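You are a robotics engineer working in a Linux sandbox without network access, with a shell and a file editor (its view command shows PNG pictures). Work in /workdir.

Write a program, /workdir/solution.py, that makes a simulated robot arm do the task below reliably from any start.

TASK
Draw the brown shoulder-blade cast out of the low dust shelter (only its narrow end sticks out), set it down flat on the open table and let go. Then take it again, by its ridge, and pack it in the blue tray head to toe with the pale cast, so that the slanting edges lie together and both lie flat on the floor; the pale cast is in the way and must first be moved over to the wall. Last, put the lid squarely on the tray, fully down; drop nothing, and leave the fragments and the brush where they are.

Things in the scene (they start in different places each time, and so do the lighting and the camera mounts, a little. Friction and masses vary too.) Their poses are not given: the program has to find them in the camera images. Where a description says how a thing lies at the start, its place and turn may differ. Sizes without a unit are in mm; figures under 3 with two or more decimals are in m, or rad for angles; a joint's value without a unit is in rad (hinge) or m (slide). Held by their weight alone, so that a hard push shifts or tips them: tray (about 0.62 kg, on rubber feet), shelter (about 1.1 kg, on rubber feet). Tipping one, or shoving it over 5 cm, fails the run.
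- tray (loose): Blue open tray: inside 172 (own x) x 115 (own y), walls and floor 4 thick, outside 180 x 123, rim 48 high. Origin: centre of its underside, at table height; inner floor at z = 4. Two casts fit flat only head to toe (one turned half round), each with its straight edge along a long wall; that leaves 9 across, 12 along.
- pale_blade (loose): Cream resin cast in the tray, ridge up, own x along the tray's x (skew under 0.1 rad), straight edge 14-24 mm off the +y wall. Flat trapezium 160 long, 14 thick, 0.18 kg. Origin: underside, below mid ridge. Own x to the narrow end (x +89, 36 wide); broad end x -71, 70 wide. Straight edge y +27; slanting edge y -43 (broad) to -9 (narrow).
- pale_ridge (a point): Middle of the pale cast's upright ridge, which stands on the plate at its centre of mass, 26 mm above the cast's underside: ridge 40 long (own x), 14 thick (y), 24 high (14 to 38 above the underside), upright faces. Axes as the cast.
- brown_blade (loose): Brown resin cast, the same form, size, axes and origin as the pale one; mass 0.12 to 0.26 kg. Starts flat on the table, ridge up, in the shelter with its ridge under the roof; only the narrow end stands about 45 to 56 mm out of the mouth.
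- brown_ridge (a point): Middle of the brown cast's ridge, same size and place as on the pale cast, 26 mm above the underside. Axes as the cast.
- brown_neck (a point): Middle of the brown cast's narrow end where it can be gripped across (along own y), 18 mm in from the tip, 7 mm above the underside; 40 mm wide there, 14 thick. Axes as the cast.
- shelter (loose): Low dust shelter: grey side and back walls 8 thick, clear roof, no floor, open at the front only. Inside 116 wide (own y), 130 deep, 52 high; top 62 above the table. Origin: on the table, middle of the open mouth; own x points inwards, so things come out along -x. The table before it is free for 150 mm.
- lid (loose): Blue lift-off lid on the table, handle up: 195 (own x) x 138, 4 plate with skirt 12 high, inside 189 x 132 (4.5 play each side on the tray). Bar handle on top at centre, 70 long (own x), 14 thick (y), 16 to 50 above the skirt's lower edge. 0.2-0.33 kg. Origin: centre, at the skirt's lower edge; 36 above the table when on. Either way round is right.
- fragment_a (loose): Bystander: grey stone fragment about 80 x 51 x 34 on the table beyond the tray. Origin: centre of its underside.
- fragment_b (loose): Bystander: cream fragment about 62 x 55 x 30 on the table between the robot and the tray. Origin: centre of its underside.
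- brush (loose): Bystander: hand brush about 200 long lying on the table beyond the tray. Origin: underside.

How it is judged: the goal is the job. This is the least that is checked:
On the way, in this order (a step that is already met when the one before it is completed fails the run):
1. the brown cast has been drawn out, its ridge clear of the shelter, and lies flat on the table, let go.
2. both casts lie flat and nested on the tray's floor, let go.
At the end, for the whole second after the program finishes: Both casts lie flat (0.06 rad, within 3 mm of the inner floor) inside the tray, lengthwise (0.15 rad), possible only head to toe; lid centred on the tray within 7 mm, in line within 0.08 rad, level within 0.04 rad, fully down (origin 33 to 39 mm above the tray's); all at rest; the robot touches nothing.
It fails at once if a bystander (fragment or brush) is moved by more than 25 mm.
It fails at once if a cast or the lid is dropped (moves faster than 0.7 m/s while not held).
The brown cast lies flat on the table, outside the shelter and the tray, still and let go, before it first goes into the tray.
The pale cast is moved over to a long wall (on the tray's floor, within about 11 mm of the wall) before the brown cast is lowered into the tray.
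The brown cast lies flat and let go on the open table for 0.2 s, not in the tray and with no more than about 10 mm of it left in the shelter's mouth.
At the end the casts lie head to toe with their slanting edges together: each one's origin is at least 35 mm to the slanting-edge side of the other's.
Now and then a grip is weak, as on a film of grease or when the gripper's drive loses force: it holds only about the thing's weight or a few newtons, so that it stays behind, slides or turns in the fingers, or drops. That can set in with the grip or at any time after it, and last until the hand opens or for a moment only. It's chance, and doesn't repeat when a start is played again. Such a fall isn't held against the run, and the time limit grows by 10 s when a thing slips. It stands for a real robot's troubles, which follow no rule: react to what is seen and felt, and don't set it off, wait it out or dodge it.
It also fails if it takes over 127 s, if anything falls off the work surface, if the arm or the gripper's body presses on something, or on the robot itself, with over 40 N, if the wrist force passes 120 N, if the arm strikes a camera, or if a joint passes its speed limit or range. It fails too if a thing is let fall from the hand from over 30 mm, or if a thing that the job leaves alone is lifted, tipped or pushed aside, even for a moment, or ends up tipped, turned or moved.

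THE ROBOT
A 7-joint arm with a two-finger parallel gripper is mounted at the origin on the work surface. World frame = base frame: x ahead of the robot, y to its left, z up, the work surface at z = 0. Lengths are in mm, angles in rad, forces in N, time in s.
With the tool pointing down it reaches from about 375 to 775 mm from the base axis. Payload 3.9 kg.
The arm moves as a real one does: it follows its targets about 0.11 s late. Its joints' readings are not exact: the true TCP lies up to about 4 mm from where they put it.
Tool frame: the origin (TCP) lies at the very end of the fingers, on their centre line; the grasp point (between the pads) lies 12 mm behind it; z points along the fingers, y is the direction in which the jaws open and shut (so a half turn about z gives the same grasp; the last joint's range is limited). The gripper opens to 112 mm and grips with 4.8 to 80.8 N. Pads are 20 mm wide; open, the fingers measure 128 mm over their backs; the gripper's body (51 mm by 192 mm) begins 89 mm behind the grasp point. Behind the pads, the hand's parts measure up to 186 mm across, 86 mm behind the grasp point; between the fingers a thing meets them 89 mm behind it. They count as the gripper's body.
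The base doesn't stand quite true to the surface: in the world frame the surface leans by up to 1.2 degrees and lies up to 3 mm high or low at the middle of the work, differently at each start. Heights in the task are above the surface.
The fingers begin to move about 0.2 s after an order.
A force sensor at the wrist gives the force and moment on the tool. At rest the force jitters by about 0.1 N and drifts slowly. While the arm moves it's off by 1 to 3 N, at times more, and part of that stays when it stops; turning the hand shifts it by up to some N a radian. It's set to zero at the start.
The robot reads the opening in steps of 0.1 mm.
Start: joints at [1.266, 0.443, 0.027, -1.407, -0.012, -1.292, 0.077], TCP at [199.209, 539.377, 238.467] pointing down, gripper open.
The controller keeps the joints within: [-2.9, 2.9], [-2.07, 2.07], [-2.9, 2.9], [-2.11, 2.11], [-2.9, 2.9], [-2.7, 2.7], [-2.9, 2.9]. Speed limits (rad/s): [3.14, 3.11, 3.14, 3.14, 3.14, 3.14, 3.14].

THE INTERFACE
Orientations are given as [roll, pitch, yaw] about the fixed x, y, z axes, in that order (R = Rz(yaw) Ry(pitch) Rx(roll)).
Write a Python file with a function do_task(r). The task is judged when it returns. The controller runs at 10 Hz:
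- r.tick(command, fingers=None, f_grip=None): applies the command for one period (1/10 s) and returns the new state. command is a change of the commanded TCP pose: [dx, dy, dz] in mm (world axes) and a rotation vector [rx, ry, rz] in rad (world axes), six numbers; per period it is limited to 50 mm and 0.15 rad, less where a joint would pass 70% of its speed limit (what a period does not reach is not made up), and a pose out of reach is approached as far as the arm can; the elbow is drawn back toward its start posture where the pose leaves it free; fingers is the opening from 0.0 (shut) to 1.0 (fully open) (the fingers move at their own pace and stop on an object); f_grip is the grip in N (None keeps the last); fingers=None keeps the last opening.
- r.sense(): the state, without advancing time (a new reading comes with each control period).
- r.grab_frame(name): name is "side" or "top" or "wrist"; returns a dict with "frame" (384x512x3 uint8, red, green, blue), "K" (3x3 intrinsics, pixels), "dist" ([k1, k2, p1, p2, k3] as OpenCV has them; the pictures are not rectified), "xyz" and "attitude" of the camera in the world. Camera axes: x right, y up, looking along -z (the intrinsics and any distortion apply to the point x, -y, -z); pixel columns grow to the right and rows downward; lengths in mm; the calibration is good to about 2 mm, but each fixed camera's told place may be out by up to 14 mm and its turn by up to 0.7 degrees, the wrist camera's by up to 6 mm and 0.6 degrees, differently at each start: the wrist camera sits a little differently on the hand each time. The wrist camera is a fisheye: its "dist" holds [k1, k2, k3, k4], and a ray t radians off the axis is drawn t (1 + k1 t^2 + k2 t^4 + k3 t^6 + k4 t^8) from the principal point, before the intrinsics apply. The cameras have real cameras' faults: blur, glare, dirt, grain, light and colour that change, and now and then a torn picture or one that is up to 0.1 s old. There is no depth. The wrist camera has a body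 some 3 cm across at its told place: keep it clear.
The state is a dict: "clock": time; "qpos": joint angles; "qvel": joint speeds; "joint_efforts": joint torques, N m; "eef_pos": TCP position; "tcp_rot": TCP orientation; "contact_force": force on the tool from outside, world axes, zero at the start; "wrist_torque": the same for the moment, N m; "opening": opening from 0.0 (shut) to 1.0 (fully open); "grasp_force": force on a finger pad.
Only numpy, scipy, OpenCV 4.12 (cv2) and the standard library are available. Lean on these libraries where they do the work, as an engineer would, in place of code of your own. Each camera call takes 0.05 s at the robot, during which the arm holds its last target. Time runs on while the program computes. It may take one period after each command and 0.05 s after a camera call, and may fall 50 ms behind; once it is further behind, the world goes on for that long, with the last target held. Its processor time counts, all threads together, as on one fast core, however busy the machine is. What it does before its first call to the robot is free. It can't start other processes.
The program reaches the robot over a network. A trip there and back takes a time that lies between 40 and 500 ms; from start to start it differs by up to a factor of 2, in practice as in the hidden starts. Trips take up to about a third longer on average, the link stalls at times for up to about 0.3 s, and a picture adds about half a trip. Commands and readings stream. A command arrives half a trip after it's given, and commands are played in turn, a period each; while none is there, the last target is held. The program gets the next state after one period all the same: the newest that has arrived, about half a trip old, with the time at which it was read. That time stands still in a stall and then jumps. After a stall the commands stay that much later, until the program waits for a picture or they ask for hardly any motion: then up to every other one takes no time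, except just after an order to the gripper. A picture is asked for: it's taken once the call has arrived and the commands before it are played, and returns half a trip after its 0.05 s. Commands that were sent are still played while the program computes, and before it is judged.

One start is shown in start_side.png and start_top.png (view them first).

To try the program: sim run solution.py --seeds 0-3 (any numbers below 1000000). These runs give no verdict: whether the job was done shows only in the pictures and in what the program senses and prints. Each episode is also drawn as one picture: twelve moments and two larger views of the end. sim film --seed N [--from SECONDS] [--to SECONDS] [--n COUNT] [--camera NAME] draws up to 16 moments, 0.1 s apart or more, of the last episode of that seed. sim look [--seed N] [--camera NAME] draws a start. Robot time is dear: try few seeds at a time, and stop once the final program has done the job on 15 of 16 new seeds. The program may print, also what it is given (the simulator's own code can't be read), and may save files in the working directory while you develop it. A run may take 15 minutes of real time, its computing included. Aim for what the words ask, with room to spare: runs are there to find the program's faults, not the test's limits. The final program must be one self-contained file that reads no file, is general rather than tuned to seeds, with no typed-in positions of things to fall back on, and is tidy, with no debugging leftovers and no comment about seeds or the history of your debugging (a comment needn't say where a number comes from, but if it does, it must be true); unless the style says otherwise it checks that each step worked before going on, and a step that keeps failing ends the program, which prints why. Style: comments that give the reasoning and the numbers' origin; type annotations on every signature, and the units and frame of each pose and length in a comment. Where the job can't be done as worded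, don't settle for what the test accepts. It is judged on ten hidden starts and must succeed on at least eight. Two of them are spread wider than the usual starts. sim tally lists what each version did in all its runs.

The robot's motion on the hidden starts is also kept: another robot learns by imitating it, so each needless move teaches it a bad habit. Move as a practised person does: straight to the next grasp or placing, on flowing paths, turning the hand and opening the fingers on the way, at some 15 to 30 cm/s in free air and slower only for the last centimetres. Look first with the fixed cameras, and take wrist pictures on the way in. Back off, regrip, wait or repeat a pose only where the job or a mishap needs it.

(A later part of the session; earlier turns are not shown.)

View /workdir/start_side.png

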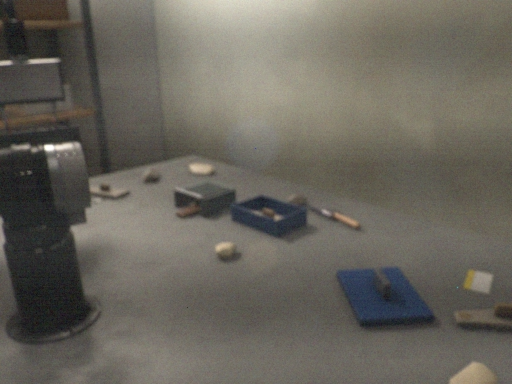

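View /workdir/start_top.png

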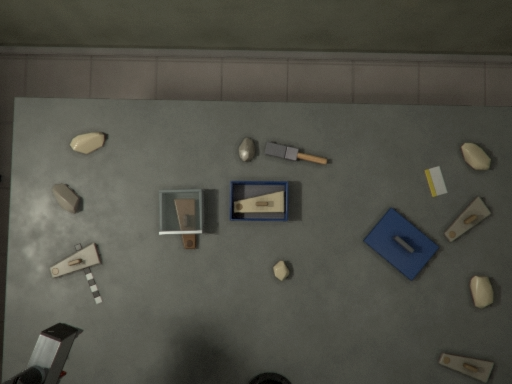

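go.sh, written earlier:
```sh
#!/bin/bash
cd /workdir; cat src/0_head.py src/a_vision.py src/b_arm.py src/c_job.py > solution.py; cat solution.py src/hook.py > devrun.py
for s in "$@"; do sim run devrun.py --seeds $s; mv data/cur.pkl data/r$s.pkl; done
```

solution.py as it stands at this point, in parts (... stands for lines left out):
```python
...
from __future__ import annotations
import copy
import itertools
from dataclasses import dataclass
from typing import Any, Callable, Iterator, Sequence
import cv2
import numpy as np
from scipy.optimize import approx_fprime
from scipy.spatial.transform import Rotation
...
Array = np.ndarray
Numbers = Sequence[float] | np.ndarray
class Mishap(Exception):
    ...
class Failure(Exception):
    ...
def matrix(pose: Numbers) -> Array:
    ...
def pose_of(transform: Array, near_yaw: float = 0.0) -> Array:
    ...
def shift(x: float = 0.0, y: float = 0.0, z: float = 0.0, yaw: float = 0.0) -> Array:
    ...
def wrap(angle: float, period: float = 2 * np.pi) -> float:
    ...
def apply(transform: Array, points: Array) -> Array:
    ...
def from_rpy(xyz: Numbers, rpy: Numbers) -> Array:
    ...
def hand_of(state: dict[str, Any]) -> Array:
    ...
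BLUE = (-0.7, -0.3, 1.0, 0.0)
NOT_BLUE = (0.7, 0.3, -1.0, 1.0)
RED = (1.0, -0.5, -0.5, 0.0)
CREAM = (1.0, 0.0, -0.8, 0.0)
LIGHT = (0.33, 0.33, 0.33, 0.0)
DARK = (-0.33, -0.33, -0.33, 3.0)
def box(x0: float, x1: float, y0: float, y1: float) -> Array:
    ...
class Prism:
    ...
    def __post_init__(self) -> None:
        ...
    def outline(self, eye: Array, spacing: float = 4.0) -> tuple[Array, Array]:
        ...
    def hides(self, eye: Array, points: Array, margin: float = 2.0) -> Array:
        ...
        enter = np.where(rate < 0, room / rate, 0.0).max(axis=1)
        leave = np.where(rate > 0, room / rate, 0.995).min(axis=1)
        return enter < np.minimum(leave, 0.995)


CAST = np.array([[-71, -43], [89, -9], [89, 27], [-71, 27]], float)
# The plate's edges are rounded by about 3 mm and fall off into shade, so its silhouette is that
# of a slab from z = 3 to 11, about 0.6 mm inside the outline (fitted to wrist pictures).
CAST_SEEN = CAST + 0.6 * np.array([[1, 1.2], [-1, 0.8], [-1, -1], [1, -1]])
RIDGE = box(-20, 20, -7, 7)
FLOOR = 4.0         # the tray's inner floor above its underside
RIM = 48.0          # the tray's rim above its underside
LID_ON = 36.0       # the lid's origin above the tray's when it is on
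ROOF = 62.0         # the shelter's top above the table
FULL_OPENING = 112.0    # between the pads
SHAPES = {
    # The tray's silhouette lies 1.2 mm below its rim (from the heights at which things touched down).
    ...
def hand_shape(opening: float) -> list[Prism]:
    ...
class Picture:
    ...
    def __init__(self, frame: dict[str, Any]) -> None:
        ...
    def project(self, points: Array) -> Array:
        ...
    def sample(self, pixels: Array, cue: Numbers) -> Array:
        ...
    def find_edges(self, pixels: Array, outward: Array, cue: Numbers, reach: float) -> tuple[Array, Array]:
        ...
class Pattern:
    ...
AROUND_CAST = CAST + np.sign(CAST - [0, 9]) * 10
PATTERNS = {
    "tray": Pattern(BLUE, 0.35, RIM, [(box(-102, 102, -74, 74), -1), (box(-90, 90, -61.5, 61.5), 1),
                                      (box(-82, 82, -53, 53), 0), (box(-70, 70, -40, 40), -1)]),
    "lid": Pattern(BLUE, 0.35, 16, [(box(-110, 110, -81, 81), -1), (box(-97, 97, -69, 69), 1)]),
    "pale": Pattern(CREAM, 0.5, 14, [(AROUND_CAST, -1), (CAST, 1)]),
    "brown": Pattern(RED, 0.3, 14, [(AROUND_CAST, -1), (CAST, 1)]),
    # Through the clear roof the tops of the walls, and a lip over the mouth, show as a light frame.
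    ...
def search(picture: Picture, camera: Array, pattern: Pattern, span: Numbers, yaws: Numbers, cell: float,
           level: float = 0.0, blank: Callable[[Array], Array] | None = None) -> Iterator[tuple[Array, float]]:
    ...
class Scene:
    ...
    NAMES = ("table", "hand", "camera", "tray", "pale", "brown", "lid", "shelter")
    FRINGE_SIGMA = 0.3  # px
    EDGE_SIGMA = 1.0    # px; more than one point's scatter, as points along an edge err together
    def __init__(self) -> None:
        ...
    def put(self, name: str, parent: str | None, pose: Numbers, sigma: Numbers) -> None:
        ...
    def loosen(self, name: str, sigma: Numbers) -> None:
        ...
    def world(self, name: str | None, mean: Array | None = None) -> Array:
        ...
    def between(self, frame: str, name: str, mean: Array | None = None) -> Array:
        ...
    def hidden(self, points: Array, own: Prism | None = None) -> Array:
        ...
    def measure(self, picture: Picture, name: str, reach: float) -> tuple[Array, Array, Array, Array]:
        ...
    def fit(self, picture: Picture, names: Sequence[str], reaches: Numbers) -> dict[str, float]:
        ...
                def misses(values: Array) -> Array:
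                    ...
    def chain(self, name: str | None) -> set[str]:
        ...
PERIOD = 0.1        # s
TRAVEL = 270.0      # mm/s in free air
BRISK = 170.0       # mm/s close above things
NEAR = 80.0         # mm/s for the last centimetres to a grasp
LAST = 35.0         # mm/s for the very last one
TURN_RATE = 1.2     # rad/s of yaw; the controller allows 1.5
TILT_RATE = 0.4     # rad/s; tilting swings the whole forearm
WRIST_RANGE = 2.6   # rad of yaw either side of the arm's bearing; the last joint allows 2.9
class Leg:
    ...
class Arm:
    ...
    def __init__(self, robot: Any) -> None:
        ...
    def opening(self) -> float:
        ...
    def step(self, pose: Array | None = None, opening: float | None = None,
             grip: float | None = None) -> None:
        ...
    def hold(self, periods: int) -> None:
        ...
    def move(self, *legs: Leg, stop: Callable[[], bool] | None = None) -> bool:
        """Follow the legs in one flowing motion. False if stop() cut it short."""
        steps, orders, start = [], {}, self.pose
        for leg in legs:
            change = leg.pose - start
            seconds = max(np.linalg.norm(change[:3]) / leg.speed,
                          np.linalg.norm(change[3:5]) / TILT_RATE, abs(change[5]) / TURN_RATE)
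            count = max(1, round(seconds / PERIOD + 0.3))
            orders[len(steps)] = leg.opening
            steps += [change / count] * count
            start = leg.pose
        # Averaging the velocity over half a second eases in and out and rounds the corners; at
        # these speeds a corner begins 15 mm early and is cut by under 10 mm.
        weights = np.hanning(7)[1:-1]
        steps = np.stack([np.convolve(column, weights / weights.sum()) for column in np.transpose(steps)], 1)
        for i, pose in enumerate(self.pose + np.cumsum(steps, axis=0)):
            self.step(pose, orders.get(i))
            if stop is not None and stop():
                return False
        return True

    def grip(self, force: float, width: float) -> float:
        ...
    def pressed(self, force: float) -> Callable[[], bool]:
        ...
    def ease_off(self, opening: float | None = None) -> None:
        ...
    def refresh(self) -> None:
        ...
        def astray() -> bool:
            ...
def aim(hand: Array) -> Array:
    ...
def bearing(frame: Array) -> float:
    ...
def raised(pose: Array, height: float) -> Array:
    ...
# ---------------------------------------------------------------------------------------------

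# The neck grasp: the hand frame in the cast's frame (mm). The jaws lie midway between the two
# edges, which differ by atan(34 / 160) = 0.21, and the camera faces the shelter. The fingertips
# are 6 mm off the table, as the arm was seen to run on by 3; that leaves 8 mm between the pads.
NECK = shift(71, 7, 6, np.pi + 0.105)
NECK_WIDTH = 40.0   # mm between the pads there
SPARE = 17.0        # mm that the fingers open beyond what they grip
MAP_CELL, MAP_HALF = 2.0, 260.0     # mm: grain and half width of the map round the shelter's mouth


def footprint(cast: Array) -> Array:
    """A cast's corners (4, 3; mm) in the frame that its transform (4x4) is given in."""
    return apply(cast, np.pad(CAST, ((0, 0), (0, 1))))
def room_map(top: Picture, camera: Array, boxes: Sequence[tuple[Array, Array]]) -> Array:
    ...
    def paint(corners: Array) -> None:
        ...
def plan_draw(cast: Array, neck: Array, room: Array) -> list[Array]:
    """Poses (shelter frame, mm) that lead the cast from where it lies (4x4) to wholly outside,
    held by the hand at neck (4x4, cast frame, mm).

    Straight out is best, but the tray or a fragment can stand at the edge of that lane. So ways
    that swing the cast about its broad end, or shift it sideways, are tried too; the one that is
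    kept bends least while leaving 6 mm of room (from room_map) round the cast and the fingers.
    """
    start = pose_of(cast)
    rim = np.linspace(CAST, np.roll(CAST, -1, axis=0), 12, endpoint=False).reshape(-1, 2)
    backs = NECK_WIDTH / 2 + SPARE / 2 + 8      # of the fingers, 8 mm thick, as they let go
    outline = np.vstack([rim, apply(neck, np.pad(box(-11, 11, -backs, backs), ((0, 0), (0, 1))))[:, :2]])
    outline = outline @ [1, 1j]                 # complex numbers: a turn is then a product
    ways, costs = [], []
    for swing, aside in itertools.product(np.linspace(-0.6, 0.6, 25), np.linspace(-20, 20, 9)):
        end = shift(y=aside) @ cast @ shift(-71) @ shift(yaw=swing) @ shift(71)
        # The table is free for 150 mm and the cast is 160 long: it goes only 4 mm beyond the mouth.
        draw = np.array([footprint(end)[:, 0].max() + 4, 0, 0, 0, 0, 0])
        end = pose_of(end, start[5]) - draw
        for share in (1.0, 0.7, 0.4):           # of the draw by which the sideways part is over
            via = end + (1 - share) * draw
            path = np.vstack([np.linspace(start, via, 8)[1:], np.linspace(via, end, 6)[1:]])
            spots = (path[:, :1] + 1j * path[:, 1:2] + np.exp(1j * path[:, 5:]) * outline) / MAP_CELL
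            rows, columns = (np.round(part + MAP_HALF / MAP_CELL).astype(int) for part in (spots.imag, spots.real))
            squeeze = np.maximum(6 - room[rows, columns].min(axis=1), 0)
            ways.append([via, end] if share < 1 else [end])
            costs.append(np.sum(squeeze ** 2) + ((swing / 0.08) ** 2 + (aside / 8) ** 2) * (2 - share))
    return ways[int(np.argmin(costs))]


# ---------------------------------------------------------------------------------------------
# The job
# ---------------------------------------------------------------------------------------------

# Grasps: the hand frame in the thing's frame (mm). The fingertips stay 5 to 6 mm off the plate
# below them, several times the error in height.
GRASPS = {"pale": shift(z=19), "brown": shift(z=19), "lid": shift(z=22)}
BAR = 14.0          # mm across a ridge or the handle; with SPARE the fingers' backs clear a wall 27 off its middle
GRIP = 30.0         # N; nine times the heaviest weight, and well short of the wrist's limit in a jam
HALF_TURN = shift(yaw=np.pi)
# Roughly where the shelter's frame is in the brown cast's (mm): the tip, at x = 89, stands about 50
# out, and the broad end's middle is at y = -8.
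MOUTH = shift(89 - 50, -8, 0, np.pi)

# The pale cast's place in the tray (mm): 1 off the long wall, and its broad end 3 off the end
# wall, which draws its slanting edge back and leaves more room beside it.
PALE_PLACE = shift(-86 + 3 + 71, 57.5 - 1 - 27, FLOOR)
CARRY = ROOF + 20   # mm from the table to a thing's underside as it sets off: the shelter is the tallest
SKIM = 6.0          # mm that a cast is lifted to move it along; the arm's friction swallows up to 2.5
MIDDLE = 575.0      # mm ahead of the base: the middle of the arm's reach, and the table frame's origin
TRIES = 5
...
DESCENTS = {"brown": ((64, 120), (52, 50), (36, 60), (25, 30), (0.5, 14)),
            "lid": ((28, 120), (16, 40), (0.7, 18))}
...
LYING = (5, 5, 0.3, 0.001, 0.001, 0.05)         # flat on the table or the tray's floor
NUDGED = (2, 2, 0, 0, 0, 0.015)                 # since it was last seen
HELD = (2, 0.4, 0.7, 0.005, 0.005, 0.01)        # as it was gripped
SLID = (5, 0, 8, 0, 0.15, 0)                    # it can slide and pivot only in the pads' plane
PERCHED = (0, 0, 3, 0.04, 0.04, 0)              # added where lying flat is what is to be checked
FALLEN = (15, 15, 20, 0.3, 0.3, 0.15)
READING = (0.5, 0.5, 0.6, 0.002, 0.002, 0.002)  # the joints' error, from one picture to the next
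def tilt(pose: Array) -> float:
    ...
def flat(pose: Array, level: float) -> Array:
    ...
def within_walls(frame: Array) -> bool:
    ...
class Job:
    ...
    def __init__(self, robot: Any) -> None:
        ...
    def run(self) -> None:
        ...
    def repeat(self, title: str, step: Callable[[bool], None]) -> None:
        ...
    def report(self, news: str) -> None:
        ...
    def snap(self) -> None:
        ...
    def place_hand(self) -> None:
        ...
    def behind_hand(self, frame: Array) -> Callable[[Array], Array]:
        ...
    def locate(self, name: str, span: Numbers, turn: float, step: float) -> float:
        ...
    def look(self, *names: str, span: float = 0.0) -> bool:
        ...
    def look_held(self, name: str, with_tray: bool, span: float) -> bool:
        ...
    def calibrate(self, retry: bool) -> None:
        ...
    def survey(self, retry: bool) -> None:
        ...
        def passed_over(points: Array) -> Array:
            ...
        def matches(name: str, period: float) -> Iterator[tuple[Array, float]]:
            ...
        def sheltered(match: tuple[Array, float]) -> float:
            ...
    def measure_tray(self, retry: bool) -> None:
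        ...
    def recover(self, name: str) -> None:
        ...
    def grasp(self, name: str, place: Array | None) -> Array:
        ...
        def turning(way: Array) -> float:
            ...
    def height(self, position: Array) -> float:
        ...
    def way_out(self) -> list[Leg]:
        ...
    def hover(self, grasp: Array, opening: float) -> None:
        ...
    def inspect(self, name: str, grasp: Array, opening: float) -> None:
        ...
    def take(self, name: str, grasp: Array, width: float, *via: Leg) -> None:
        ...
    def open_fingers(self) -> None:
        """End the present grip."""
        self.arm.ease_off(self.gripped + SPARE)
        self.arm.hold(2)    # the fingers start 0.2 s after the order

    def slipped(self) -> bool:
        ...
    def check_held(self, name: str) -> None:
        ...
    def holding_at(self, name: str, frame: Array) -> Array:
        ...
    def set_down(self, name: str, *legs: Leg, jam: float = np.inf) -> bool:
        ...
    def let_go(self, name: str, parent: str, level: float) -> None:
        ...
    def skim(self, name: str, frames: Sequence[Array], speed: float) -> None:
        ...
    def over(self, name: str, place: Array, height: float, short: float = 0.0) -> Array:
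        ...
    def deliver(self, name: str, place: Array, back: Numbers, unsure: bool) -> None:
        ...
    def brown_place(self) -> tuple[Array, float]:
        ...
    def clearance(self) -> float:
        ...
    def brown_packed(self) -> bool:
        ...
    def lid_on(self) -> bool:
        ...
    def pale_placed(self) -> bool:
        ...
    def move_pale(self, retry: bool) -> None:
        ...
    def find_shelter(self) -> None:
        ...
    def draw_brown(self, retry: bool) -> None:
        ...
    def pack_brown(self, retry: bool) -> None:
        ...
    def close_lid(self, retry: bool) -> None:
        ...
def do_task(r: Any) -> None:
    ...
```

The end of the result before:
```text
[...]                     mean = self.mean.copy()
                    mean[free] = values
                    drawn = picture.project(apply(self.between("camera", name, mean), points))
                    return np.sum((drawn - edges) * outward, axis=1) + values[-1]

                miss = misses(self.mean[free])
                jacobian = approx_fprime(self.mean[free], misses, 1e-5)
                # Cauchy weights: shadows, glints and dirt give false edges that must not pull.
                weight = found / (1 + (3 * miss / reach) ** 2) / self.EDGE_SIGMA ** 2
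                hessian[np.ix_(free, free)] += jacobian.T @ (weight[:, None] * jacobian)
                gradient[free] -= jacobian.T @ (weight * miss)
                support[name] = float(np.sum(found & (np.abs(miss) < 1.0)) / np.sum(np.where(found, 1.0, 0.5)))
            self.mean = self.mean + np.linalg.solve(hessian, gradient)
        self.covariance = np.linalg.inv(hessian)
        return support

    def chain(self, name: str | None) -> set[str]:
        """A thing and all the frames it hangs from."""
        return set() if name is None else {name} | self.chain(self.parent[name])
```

```bash
cd /workdir && sed -n 268,292p src/c_job.py; cat go.sh; cat src/hook.py; cat lg.py
```

```text
            if place is not None:
                frames.append(self.scene.world("tray") @ place @ way)
            yaws = [aim(frame)[5] for frame in frames]
            beyond = max(abs(yaw - bearing(frame)) for yaw, frame in zip(yaws, frames)) - WRIST_RANGE
            return float(np.abs(np.diff([self.arm.pose[5], *yaws])).sum() + 15 * max(beyond, 0.0))
        return self.scene.world(name) @ min((GRASPS[name], GRASPS[name] @ HALF_TURN), key=turning)

    def height(self, position: Array) -> float:
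        """How high a position (world, mm) lies above the table, mm."""
        return float(apply(np.linalg.inv(self.scene.world("table")), position)[2])

    def way_out(self) -> list[Leg]:
        """The straight rise, if any is needed, that frees the fingers to travel."""
        height = self.height(self.arm.pose[:3])
        return [Leg(raised(self.arm.pose, max(CARRY - height, 35)), BRISK)] if height < 100 else []

    def hover(self, grasp: Array, opening: float) -> None:
        """Go to look at a grasp (4x4, world, mm) from 90 mm above it and 25 mm behind, where the
        gripper's body hides none of the thing. The fingers go to opening (mm) on the way."""
        self.arm.move(*self.way_out(), Leg(aim(grasp @ shift(-25, 0, 90)), TRAVEL, opening))

    def inspect(self, name: str, grasp: Array, opening: float) -> None:
        """Hover over a grasp (4x4, world, mm) with the fingers at opening (mm), and measure the thing."""
        self.hover(grasp, opening)
        self.scene.loosen(name, NUDGED)
#!/bin/bash
cd /workdir; cat src/0_head.py src/a_vision.py src/b_arm.py src/b_plan.py src/c_job.py > solution.py; cat solution.py src/hook.py > devrun.py
for s in "$@"; do sim run devrun.py --seeds $s; mv data/cur.pkl data/r$s.pkl; done

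# ---- development harness (not part of the solution)
import pickle as _pk, os as _os, json as _js
np.set_printoptions(precision=3,suppress=True,linewidth=200)
_REC={'fits':[],'log':[],'frames':[]}
_CFG=_js.load(open('/workdir/fault.json')) if _os.path.exists('/workdir/fault.json') else {}
class _R:
    def __init__(s,r): s.r=r; s.job=None; s.fault=None; s.grips=0; s.n=0
    def sense(s): return s.r.sense()
    def grab_frame(s,n):
        f=s.r.grab_frame(n); _REC['frames'].append(f); return f
    def tick(s,c,fi=None,g=None):
        if fi==0.0: s.grips+=1; s.n=0; s.closed=True
        elif fi is not None: s.closed=False
        s.n+=1
        for F in _CFG.get('faults',[]):
            if F['grip']==s.grips and s.closed and s.job:
                if 'trig' not in F:
                    p=s.job.arm.pose; t=s.job.scene.world('tray')[:3,3]
                    if eval(F['when'],dict(n=s.n,z=p[2]-t[2],d=np.hypot(*(p[:2]-t[:2])))): F['trig']=s.n; print('FAULT at',p)
                if 'trig' in F:
                    k=s.n-F['trig']
                    if k==0: fi=F.get('open',.2)
                    if k==F.get('len',3): fi=0.0
        st=s.r.tick(c,fi,g); _REC['log'].append((s.job.arm.pose.copy() if s.job else None,fi,st)); return st
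_init=Picture.__init__
def _pi(self,f): _init(self,f); self.idx=len(_REC['frames'])-1
Picture.__init__=_pi
_fit=Scene.fit
def _f(self,pic,names,*a):
    pre=(self.mean.copy(),self.covariance.copy()); sup=_fit(self,pic,names,*a)
    _REC['fits'].append(dict(idx=pic.idx,names=names,sup=sup,pre=pre,mean=self.mean.copy(),parent=dict(self.parent),opening=_JOB[0].arm.opening,t=_JOB[0].arm.state['clock']))
    if _CFG.get('v',1): print('   fit',' '.join(f"{n}:{sup[n]:.2f} {self.mean[self.slot['camera' if n=='hand' else n]]}" for n in names),'tbl',self.mean[2:5])
    return sup
Scene.fit=_f
_sd=Job.set_down
def _s(self,name,*legs,**k):
    ok=_sd(self,name,*legs,**k); a=self.arm
    print('   set_down',ok,'read-target',a.state['eef_pos']-legs[-1].pose[:3],'cmd',round(a.pose[2]-legs[-1].pose[2],1),'F',np.round(a.lifts[-6:],1),'gap',round(a.opening,1),'grip',round(a.state['grasp_force'],1)); return ok
Job.set_down=_s
_JOB=[None]
def do_task(r):
    R=_R(r)
    try:
        j=Job(R); R.job=j; _JOB[0]=j; j.run()
    except Failure as e: print('Stopped:',e)
    finally:
        _pk.dump(_REC,open('/workdir/data/cur.pkl','wb'))
from dev import *
d=pickle.load(open(f'data/r{sys.argv[1]}.pkl','rb')); a,b=map(float,sys.argv[2:4])
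for p,fi,s in d['log']:
    if a<=s['clock']<=b: print(f"{s['clock']:.2f}",p[:3].round(1),None if fi is None else round(fi,2),s['eef_pos'].round(1),round(s['opening']*112,1),round(s['grasp_force'],1),s['contact_force'].round(1))
```

```bash
cd /workdir && python3 - <<'E'
import re
def sub(f,a,b):
    s=open(f).read(); assert s.count(a)==1,(f,a,s.count(a)); open(f,'w').write(s.replace(a,b))
sub('src/c_job.py','''BAR = 14.0          # mm across a ridge or the handle; with SPARE the fingers' backs clear a wall 27 off its middle
GRIP = 30.0         # N; nine times the heaviest weight, and well short of the wrist's limit in a jam
''','''BAR = 14.0          # mm across a ridge or the handle
# A packed cast's ridge has 21 mm to the wall and a finger is 8 thick. Letting go by 6.5 mm a side
# leaves as much behind the finger as before it.
RELEASE = 13.0      # mm
GRIP = 30.0         # N; nine times the weight of the heaviest lid
''')
sub('src/c_job.py','self.arm.ease_off(self.gripped + SPARE)','self.arm.ease_off(self.gripped + RELEASE)')
sub('src/a_vision.py','(fitted to wrist pictures).\nCAST_SEEN','(judged from wrist pictures).\nCAST_SEEN')
sub('src/b_arm.py','''rounds the corners; at
        # these speeds a corner begins 15 mm early and is cut by under 10 mm.''','''rounds the corners; at
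        # these speeds a corner begins some 15 mm early and is cut by about 10 mm at most.''')
sub('src/b_plan.py','# mm that the fingers open beyond what they grip','# mm that the fingers stand wider than what they come to grip')
sub('src/b_plan.py','# of the fingers, 8 mm thick, as they let go','# of the fingers, 8 mm thick, when they are open')
E
./go.sh; awk 'length>120{print FILENAME": "FNR": "length}' solution.py; wc -l solution.py; sim run solution.py --seeds 1000-1003
```

```text
1178 solution.py
seed 1000: ran (41.72 s, 0.87 s of it while the program computed)
  peaks (forces smoothed over 0.04 s; joint_speed as a share of its limit): {'wrist_N': 21.96, 'joint_speed': 0.19}
  printed:
      0.6 s  calibrating the wrist camera: done
      0.6 s  finding the things: done
      4.4 s  measuring the tray: done
      9.5 s  moving the pale cast to the wall: done
     18.5 s  drawing the brown cast out: done
     29.0 s  packing the brown cast: done
     39.4 s  putting the lid on: done
seed 1001: ran (45.22 s, 0.68 s of it while the program computed)
  peaks (forces smoothed over 0.04 s; joint_speed as a share of its limit): {'wrist_N': 27.56, 'joint_speed': 0.45}
  printed:
      0.9 s  calibrating the wrist camera: done
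      0.9 s  finding the things: done
      5.3 s  measuring the tray: done
     10.8 s  moving the pale cast to the wall: done
     19.8 s  drawing the brown cast out: done
     31.4 s  packing the brown cast: done
     42.6 s  putting the lid on: done
seed 1002: ran (43.38 s, 0.75 s of it while the program computed)
  peaks (forces smoothed over 0.04 s; joint_speed as a share of its limit): {'wrist_N': 19.17, 'joint_speed': 0.49}
  printed:
      0.6 s  calibrating the wrist camera: done
      0.6 s  finding the things: done
      4.6 s  measuring the tray: done
      9.9 s  moving the pale cast to the wall: done
     18.6 s  drawing the brown cast out: done
     29.0 s  packing the brown cast: done
     41.0 s  putting the lid on: done
seed 1003: ran (47.98 s, 0.83 s of it while the program computed)
  peaks (forces smoothed over 0.04 s; joint_speed as a share of its limit): {'wrist_N': 21.8, 'joint_speed': 0.24}
  printed:
      1.0 s  calibrating the wrist camera: done
      1.0 s  finding the things: done
      5.5 s  measuring the tray: done
     11.4 s  moving the pale cast to the wall: done
     20.9 s  drawing the brown cast out: done
     32.6 s  packing the brown cast: done
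     45.5 s  putting the lid on: done
seed 1000 drawn, picture: /workdir/pics/film_47_1000.png
seed 1001 drawn, picture: /workdir/pics/film_47_1001.png
seed 1002 drawn, picture: /workdir/pics/film_47_1002.png
seed 1003 drawn, picture: /workdir/pics/film_47_1003.png
4 run
```

View /workdir/pics/film_47_1000.png

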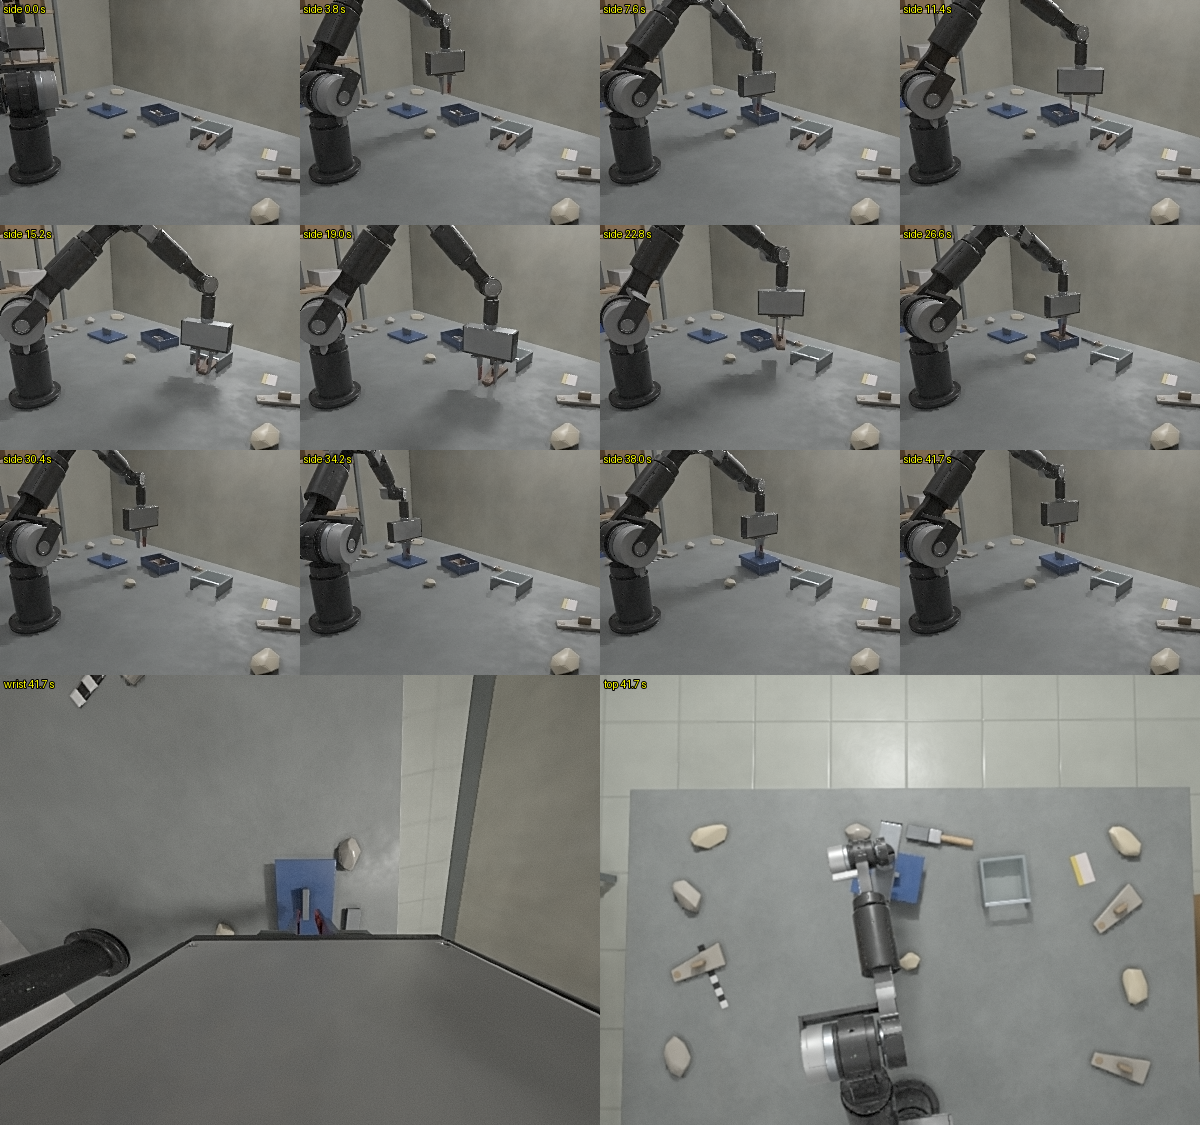

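```bash
cd /workdir && cat > chk.sh <<'E'
#!/bin/bash
# chk.sh seed:t_packed:t_end ...
for a in "$@"; do IFS=: read s t e <<<"$a"; sim film --seed $s --from $(python3 -c "print($t+0.3)") --to $(python3 -c "print($t+1.0)") --n 2 --camera wrist; done
E
chmod +x chk.sh; ./chk.sh 1000:29.0
```

```text
picture: /workdir/pics/part_0_1000.png
```

View /workdir/pics/part_0_1000.png

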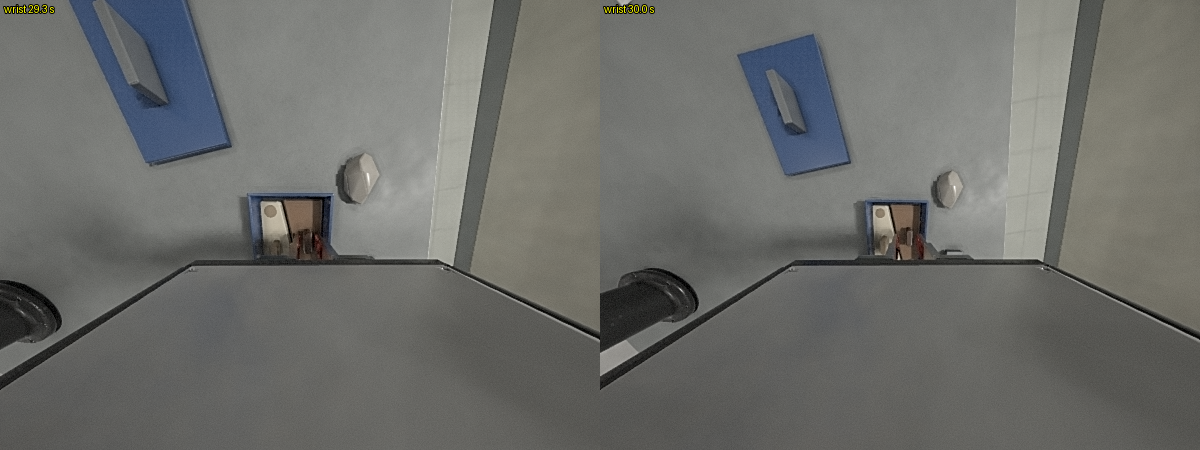

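```bash
cd /workdir && sim run solution.py --seeds 1004-1009 | tee run_b.txt
```

```text
seed 1004: ran (48.23 s, 0.92 s of it while the program computed)
  peaks (forces smoothed over 0.04 s; joint_speed as a share of its limit): {'wrist_N': 25.28, 'joint_speed': 0.46}
  printed:
      0.6 s  calibrating the wrist camera: done
      0.6 s  finding the things: done
      4.4 s  measuring the tray: done
      9.7 s  moving the pale cast to the wall: done
     18.2 s  drawing the brown cast out: 4 mm of it are still inside
     24.6 s  drawing the brown cast out: done
     35.2 s  packing the brown cast: done
     45.9 s  putting the lid on: done
seed 1005: ran (47.23 s, 0.66 s of it while the program computed)
  peaks (forces smoothed over 0.04 s; joint_speed as a share of its limit): {'wrist_N': 29.12, 'joint_speed': 0.49}
  printed:
      0.8 s  calibrating the wrist camera: done
      0.8 s  finding the things: done
      4.7 s  measuring the tray: done
     12.2 s  moving the pale cast to the wall: done
     21.8 s  drawing the brown cast out: done
     33.6 s  packing the brown cast: done
     44.8 s  putting the lid on: done
seed 1006: ran (43.45 s, 0.75 s of it while the program computed)
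  peaks (forces smoothed over 0.04 s; joint_speed as a share of its limit): {'wrist_N': 26.31, 'joint_speed': 0.26}
  printed:
      0.8 s  calibrating the wrist camera: done
      0.8 s  finding the things: done
      4.5 s  measuring the tray: done
      9.8 s  moving the pale cast to the wall: done
     19.6 s  drawing the brown cast out: done
     30.7 s  packing the brown cast: done
     41.1 s  putting the lid on: done
seed 1007: ran (42.83 s, 0.67 s of it while the program computed)
  peaks (forces smoothed over 0.04 s; joint_speed as a share of its limit): {'wrist_N': 28.13, 'joint_speed': 0.5}
  printed:
      0.7 s  calibrating the wrist camera: done
      0.7 s  finding the things: done
      4.5 s  measuring the tray: done
      9.7 s  moving the pale cast to the wall: done
     19.2 s  drawing the brown cast out: done
     29.7 s  packing the brown cast: done
     40.5 s  putting the lid on: done
seed 1008: ran (45.46 s, 0.86 s of it while the program computed)
  peaks (forces smoothed over 0.04 s; joint_speed as a share of its limit): {'wrist_N': 29.79, 'joint_speed': 0.45}
  printed:
      0.9 s  calibrating the wrist camera: done
      0.9 s  finding the things: done
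      5.2 s  measuring the tray: done
     10.9 s  moving the pale cast to the wall: done
     20.2 s  drawing the brown cast out: done
     31.9 s  packing the brown cast: done
     43.0 s  putting the lid on: done
seed 1009: ran (45.98 s, 0.63 s of it while the program computed)
  peaks (forces smoothed over 0.04 s; joint_speed as a share of its limit): {'wrist_N': 27.03, 'joint_speed': 0.49}
  printed:
      0.9 s  calibrating the wrist camera: done
      0.9 s  finding the things: done
      4.8 s  measuring the tray: done
     10.5 s  moving the pale cast to the wall: done
     20.1 s  drawing the brown cast out: done
     32.0 s  packing the brown cast: done
     43.5 s  putting the lid on: done
seed 1004 drawn, picture: /workdir/pics/film_53_1004.png
seed 1005 drawn, picture: /workdir/pics/film_53_1005.png
seed 1006 drawn, picture: /workdir/pics/film_53_1006.png
seed 1007 drawn, picture: /workdir/pics/film_53_1007.png
seed 1008 drawn, picture: /workdir/pics/film_53_1008.png
seed 1009 drawn, picture: /workdir/pics/film_53_1009.png
6 run
```

```bash
cd /workdir && sim film --seed 1004 --from 13 --to 25 --n 16 --camera wrist
```

```text
picture: /workdir/pics/part_1_1004.png
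```

View /workdir/pics/part_1_1004.png

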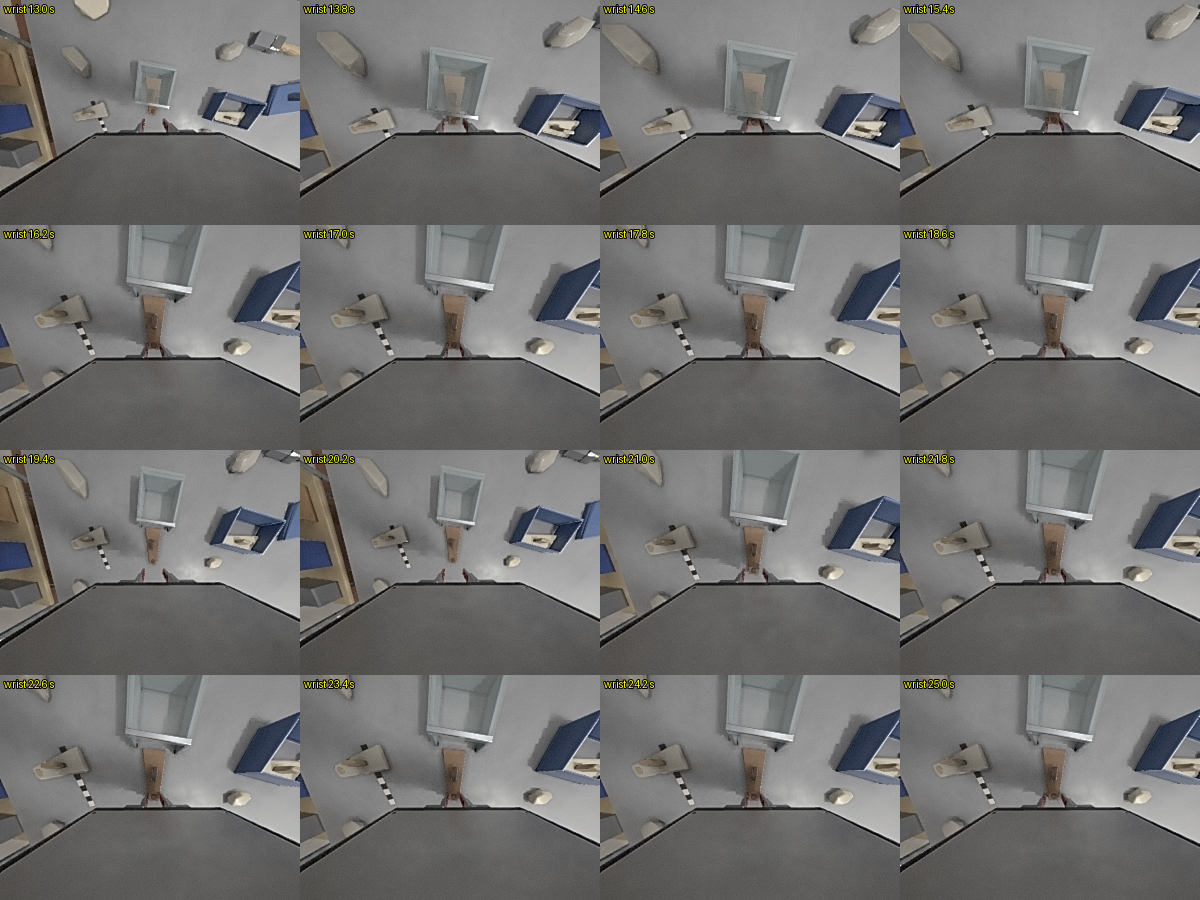

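```bash
cd /workdir && ./go.sh 1004 && python3 lg.py 1004 13.5 19
```

```text
seed 1004: ran (41.95 s, 0.78 s of it while the program computed)
  peaks (forces smoothed over 0.04 s; joint_speed as a share of its limit): {'wrist_N': 25.78, 'joint_speed': 0.46}
  printed:
       fit hand:0.91 [ 74.287  12.832 186.165   0.      0.234  -1.573] tbl [0. 0. 0.]
      0.6 s  calibrating the wrist camera: done
      0.6 s  finding the things: done
       fit tray:1.00 [-31.123  -8.879  -0.023   0.     -0.      1.497] pale:1.00 [-8.516 10.54   3.958 -0.    -0.     0.04 ] tbl [-1.006  0.005 -0.001]
      4.4 s  measuring the tray: done
       set_down True read-target [ 0.173  1.688 -0.122] cmd -1.6 F [-1.5 -1.9 -1.7 -1.7 -1.3  2. ] gap 13.8 grip 30.0
       fit pale:0.98 [-11.902  28.283   3.929   0.      0.      0.003] tray:1.00 [-31.028  -9.024  -0.032   0.     -0.      1.498] tbl [-1.401  0.002 -0.003]
      9.7 s  moving the pale cast to the wall: done
       fit brown:0.97 [-27.452 345.877   0.009  -0.      0.     -3.079] tbl [-1.315  0.004 -0.   ]
       set_down True read-target [-0.835  0.771 -0.818] cmd -2.0 F [-1.2 -1.2 -1.1 -1.2 -1.   4.2] gap 39.6 grip 29.9
       fit brown:0.95 [-141.278  339.952    0.009   -0.       0.      -3.068] tbl [-1.415  0.004  0.003]
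     18.1 s  drawing the brown cast out: done
       fit tray:0.99 [-31.786  -9.202  -0.037   0.     -0.      1.495] brown:0.92 [ -0.248   0.109 -17.036  -0.      0.029  -3.138] tbl [-1.418  0.004  0.003]
       set_down True read-target [-1.146 -0.119 -1.289] cmd -2.0 F [-1.9 -1.9 -1.7 -1.4 -0.1  2.8] gap 13.8 grip 30.0
       fit brown:1.00 [  7.374 -26.899   2.984   0.001  -0.005  -3.145] tray:1.00 [-31.392  -8.835  -0.039   0.     -0.      1.496] tbl [-1.502  0.004  0.002]
     28.7 s  packing the brown cast: done
       fit lid:0.95 [  78.309 -277.288   -0.033    0.      -0.       1.901] tbl [-2.226  0.008  0.   ]
       fit lid:0.95 [ -0.745  -0.033 -22.271  -0.001  -0.001   0.001] tbl [-2.132  0.008  0.001]
       set_down True read-target [ 0.09   0.    -0.182] cmd -1.6 F [-2.5 -2.6 -2.4 -2.4 -0.3  1. ] gap 13.8 grip 30.0
       fit lid:0.91 [ 0.348 -0.434 37.084 -0.003  0.001  0.001] tbl [-1.98   0.008  0.001]
     39.6 s  putting the lid on: done
seed 1004 drawn, picture: /workdir/pics/film_54_1004.png
1 run
13.51 [477.1 334.3  18.1] None [478.2 334.8  35.8] 60.0 0.0 [-2.  -2.4 -0.2]
13.62 [477.1 334.4  13.2] None [479.5 336.2  28.6] 60.0 0.0 [-2.4 -1.2  0.1]
13.72 [477.1 334.4   9.8] None [478.4 335.5  21.4] 60.0 0.0 [-1.9 -1.2 -0.5]
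13.82 [477.1 334.4   7.5] None [477.8 335.1  15.6] 60.0 0.0 [-2.6 -1.9 -0.4]
13.89 [477.1 334.4   6.4] None [477.6 334.8  12.4] 60.0 0.0 [-2.6 -1.6 -0.3]
14.02 [477.1 334.4   6.1] 0.0 [477.4 334.6   8.8] 60.0 0.0 [-2.1 -1.5  0.1]
14.12 [477.1 334.4   6.1] None [477.3 334.5   7.3] 60.0 0.0 [-2.  -1.8 -0.2]
14.22 [477.1 334.4   6.1] None [477.2 334.4   6.5] 60.0 0.0 [-2.2 -1.8 -0. ]
14.32 [477.1 334.4   6.1] None [477.  334.2   5.7] 60.0 0.0 [-1.9 -1.6 -0.1]
14.42 [477.1 334.4   6.4] None [476.7 334.    5.1] 55.8 0.0 [-2.1 -1.8 -0.1]
14.52 [477.1 334.4   6.6] None [476.5 333.8   4.5] 44.4 0.0 [-2.1 -1.9 -0. ]
14.62 [477.1 334.4   6.9] None [476.6 333.7   4.3] 39.8 29.9 [-3.6 -2.3  6.7]
14.72 [477.1 334.4   7.1] None [476.6 333.7   4.3] 39.6 29.8 [-1.7 -1.4  3.2]
14.82 [477.1 334.4   7.4] None [476.3 333.6   4.4] 39.6 29.8 [-2.  -1.9 -1.1]
14.92 [477.1 334.4   8.4] None [476.3 333.7   5.2] 39.6 29.8 [-2.3 -1.9 -1.1]
15.00 [475.9 334.3  10.1] None [476.7 334.    6.2] 39.6 29.8 [-2.3 -1.9 -1.1]
15.11 [471.1 334.   11.7] None [477.2 334.4   7.6] 39.6 29.8 [-2.3 -1.9 -1.7]
15.20 [461.5 333.4  12.5] None [477.1 334.7   9.2] 39.6 29.8 [-1.4 -1.5 -1.6]
15.30 [448.2 332.6  12.4] None [474.3 333.2  11. ] 39.6 29.8 [-1.4 -0.8 -1.5]
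15.42 [433.7 331.7  12. ] None [465.6 330.2  12.2] 39.6 29.8 [-1.2 -2.4 -1.5]
15.51 [419.2 330.8  11.7] None [454.3 330.7  12.5] 39.6 29.8 [-1.7 -2.5 -1.5]
15.62 [404.8 329.8  11.3] None [438.4 331.3  12.3] 39.6 29.8 [-2.8 -1.4 -2.2]
15.71 [390.3 328.9  11. ] None [424.8 331.2  12. ] 39.6 29.8 [-1.5 -1.3 -1.3]
15.81 [377.  328.1  10.5] None [410.3 330.3  11.7] 39.6 29.8 [-1.6 -1.8 -2.6]
15.91 [367.4 327.5   9.5] None [395.8 329.4  11.3] 39.6 29.8 [-2.3 -1.8 -2.3]
16.02 [362.6 327.2   8.1] None [381.  328.5  11. ] 39.6 29.8 [-2.3 -1.7 -1.7]
16.10 [361.4 327.1   6.4] None [371.7 328.1  10.5] 39.6 29.8 [-3.1 -1.7 -1.8]
16.21 [361.4 327.1   5.1] None [364.4 327.6   9.3] 39.6 29.8 [-2.6 -1.6 -1.7]
16.32 [361.4 327.1   4.4] None [361.9 327.6   7.9] 39.6 29.8 [-2.5 -1.7 -1.7]
16.41 [361.4 327.1   4.2] None [362.  327.8   7.6] 39.6 29.8 [-2.5 -2.  -1.8]
16.50 [361.4 327.1   4. ] None [362.3 328.1   7.4] 39.6 29.8 [-2.2 -1.8 -1.5]
16.62 [361.4 327.1   3.8] None [362.4 328.2   7.4] 39.6 29.8 [-2.2 -1.7 -1.4]
16.72 [361.4 327.1   3.6] None [362.3 327.9   6.6] 39.6 29.8 [-2.  -1.2 -1.4]
16.82 [361.4 327.1   3.4] None [362.  327.5   5.6] 39.6 29.8 [-1.9 -1.2 -1.2]
16.90 [361.4 327.1   3.2] None [361.8 327.2   4.9] 39.6 29.8 [-1.7 -1.4 -1.2]
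17.02 [361.4 327.1   3. ] None [361.6 327.    4.4] 39.6 29.8 [-2.  -1.5 -1.1]
17.12 [361.4 327.1   2.8] None [361.1 327.2   4. ] 39.6 29.8 [-1.8 -1.9 -1.2]
17.22 [361.4 327.1   2.6] None [360.5 327.9   3.6] 39.6 29.8 [-2.1 -1.7 -1. ]
17.31 [361.4 327.1   2.4] None [360.5 327.9   3.4] 39.6 29.9 [-3.3 -1.4  4.2]
17.40 [361.4 327.1   2.2] 0.47 [360.9 327.7   3.4] 39.6 29.9 [-3.3 -1.2  5.2]
17.52 [361.4 327.1   5.4] None [361.3 327.6   3.4] 39.6 29.9 [-3.7 -1.6  7.2]
17.62 [361.4 327.1   5.4] None [361.4 327.7   3.3] 39.6 29.9 [-4.3 -1.5  8.9]
17.72 [361.4 327.1   5.4] None [361.5 327.5   3.3] 39.6 29.9 [-3.5 -0.9  6.9]
18.25 [361.4 327.1   5.4] None [361.2 326.7   4.6] 52.7 0.0 [-2.3 -1.4  0. ]
18.36 [361.4 327.1   6. ] None [361.3 327.    5.3] 52.7 0.0 [-2.5 -1.8 -0.2]
18.43 [361.4 327.1   8.3] None [361.3 326.9   5.5] 52.7 0.0 [-2.5 -1.6 -0.4]
18.56 [361.4 327.1  13. ] 0.28 [361.2 326.8   6.3] 52.7 0.0 [-2.4 -1.3 -0.3]
18.57 [362.  327.3  18.9] None [361.2 326.8   6.4] 52.7 0.0 [-2.3 -1.5 -0.3]
18.76 [364.5 328.1  23.9] None [359.6 325.3  11.9] 52.7 0.0 [-2.4 -1.3 -0.5]
18.85 [369.6 329.7  26.9] None [359.7 325.7  16.6] 52.7 0.0 [-2.4 -1.8 -0. ]
18.95 [376.6 331.9  28.4] None [361.6 328.2  21.9] 47.7 0.0 [-2.3 -1.9  0.4]
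```

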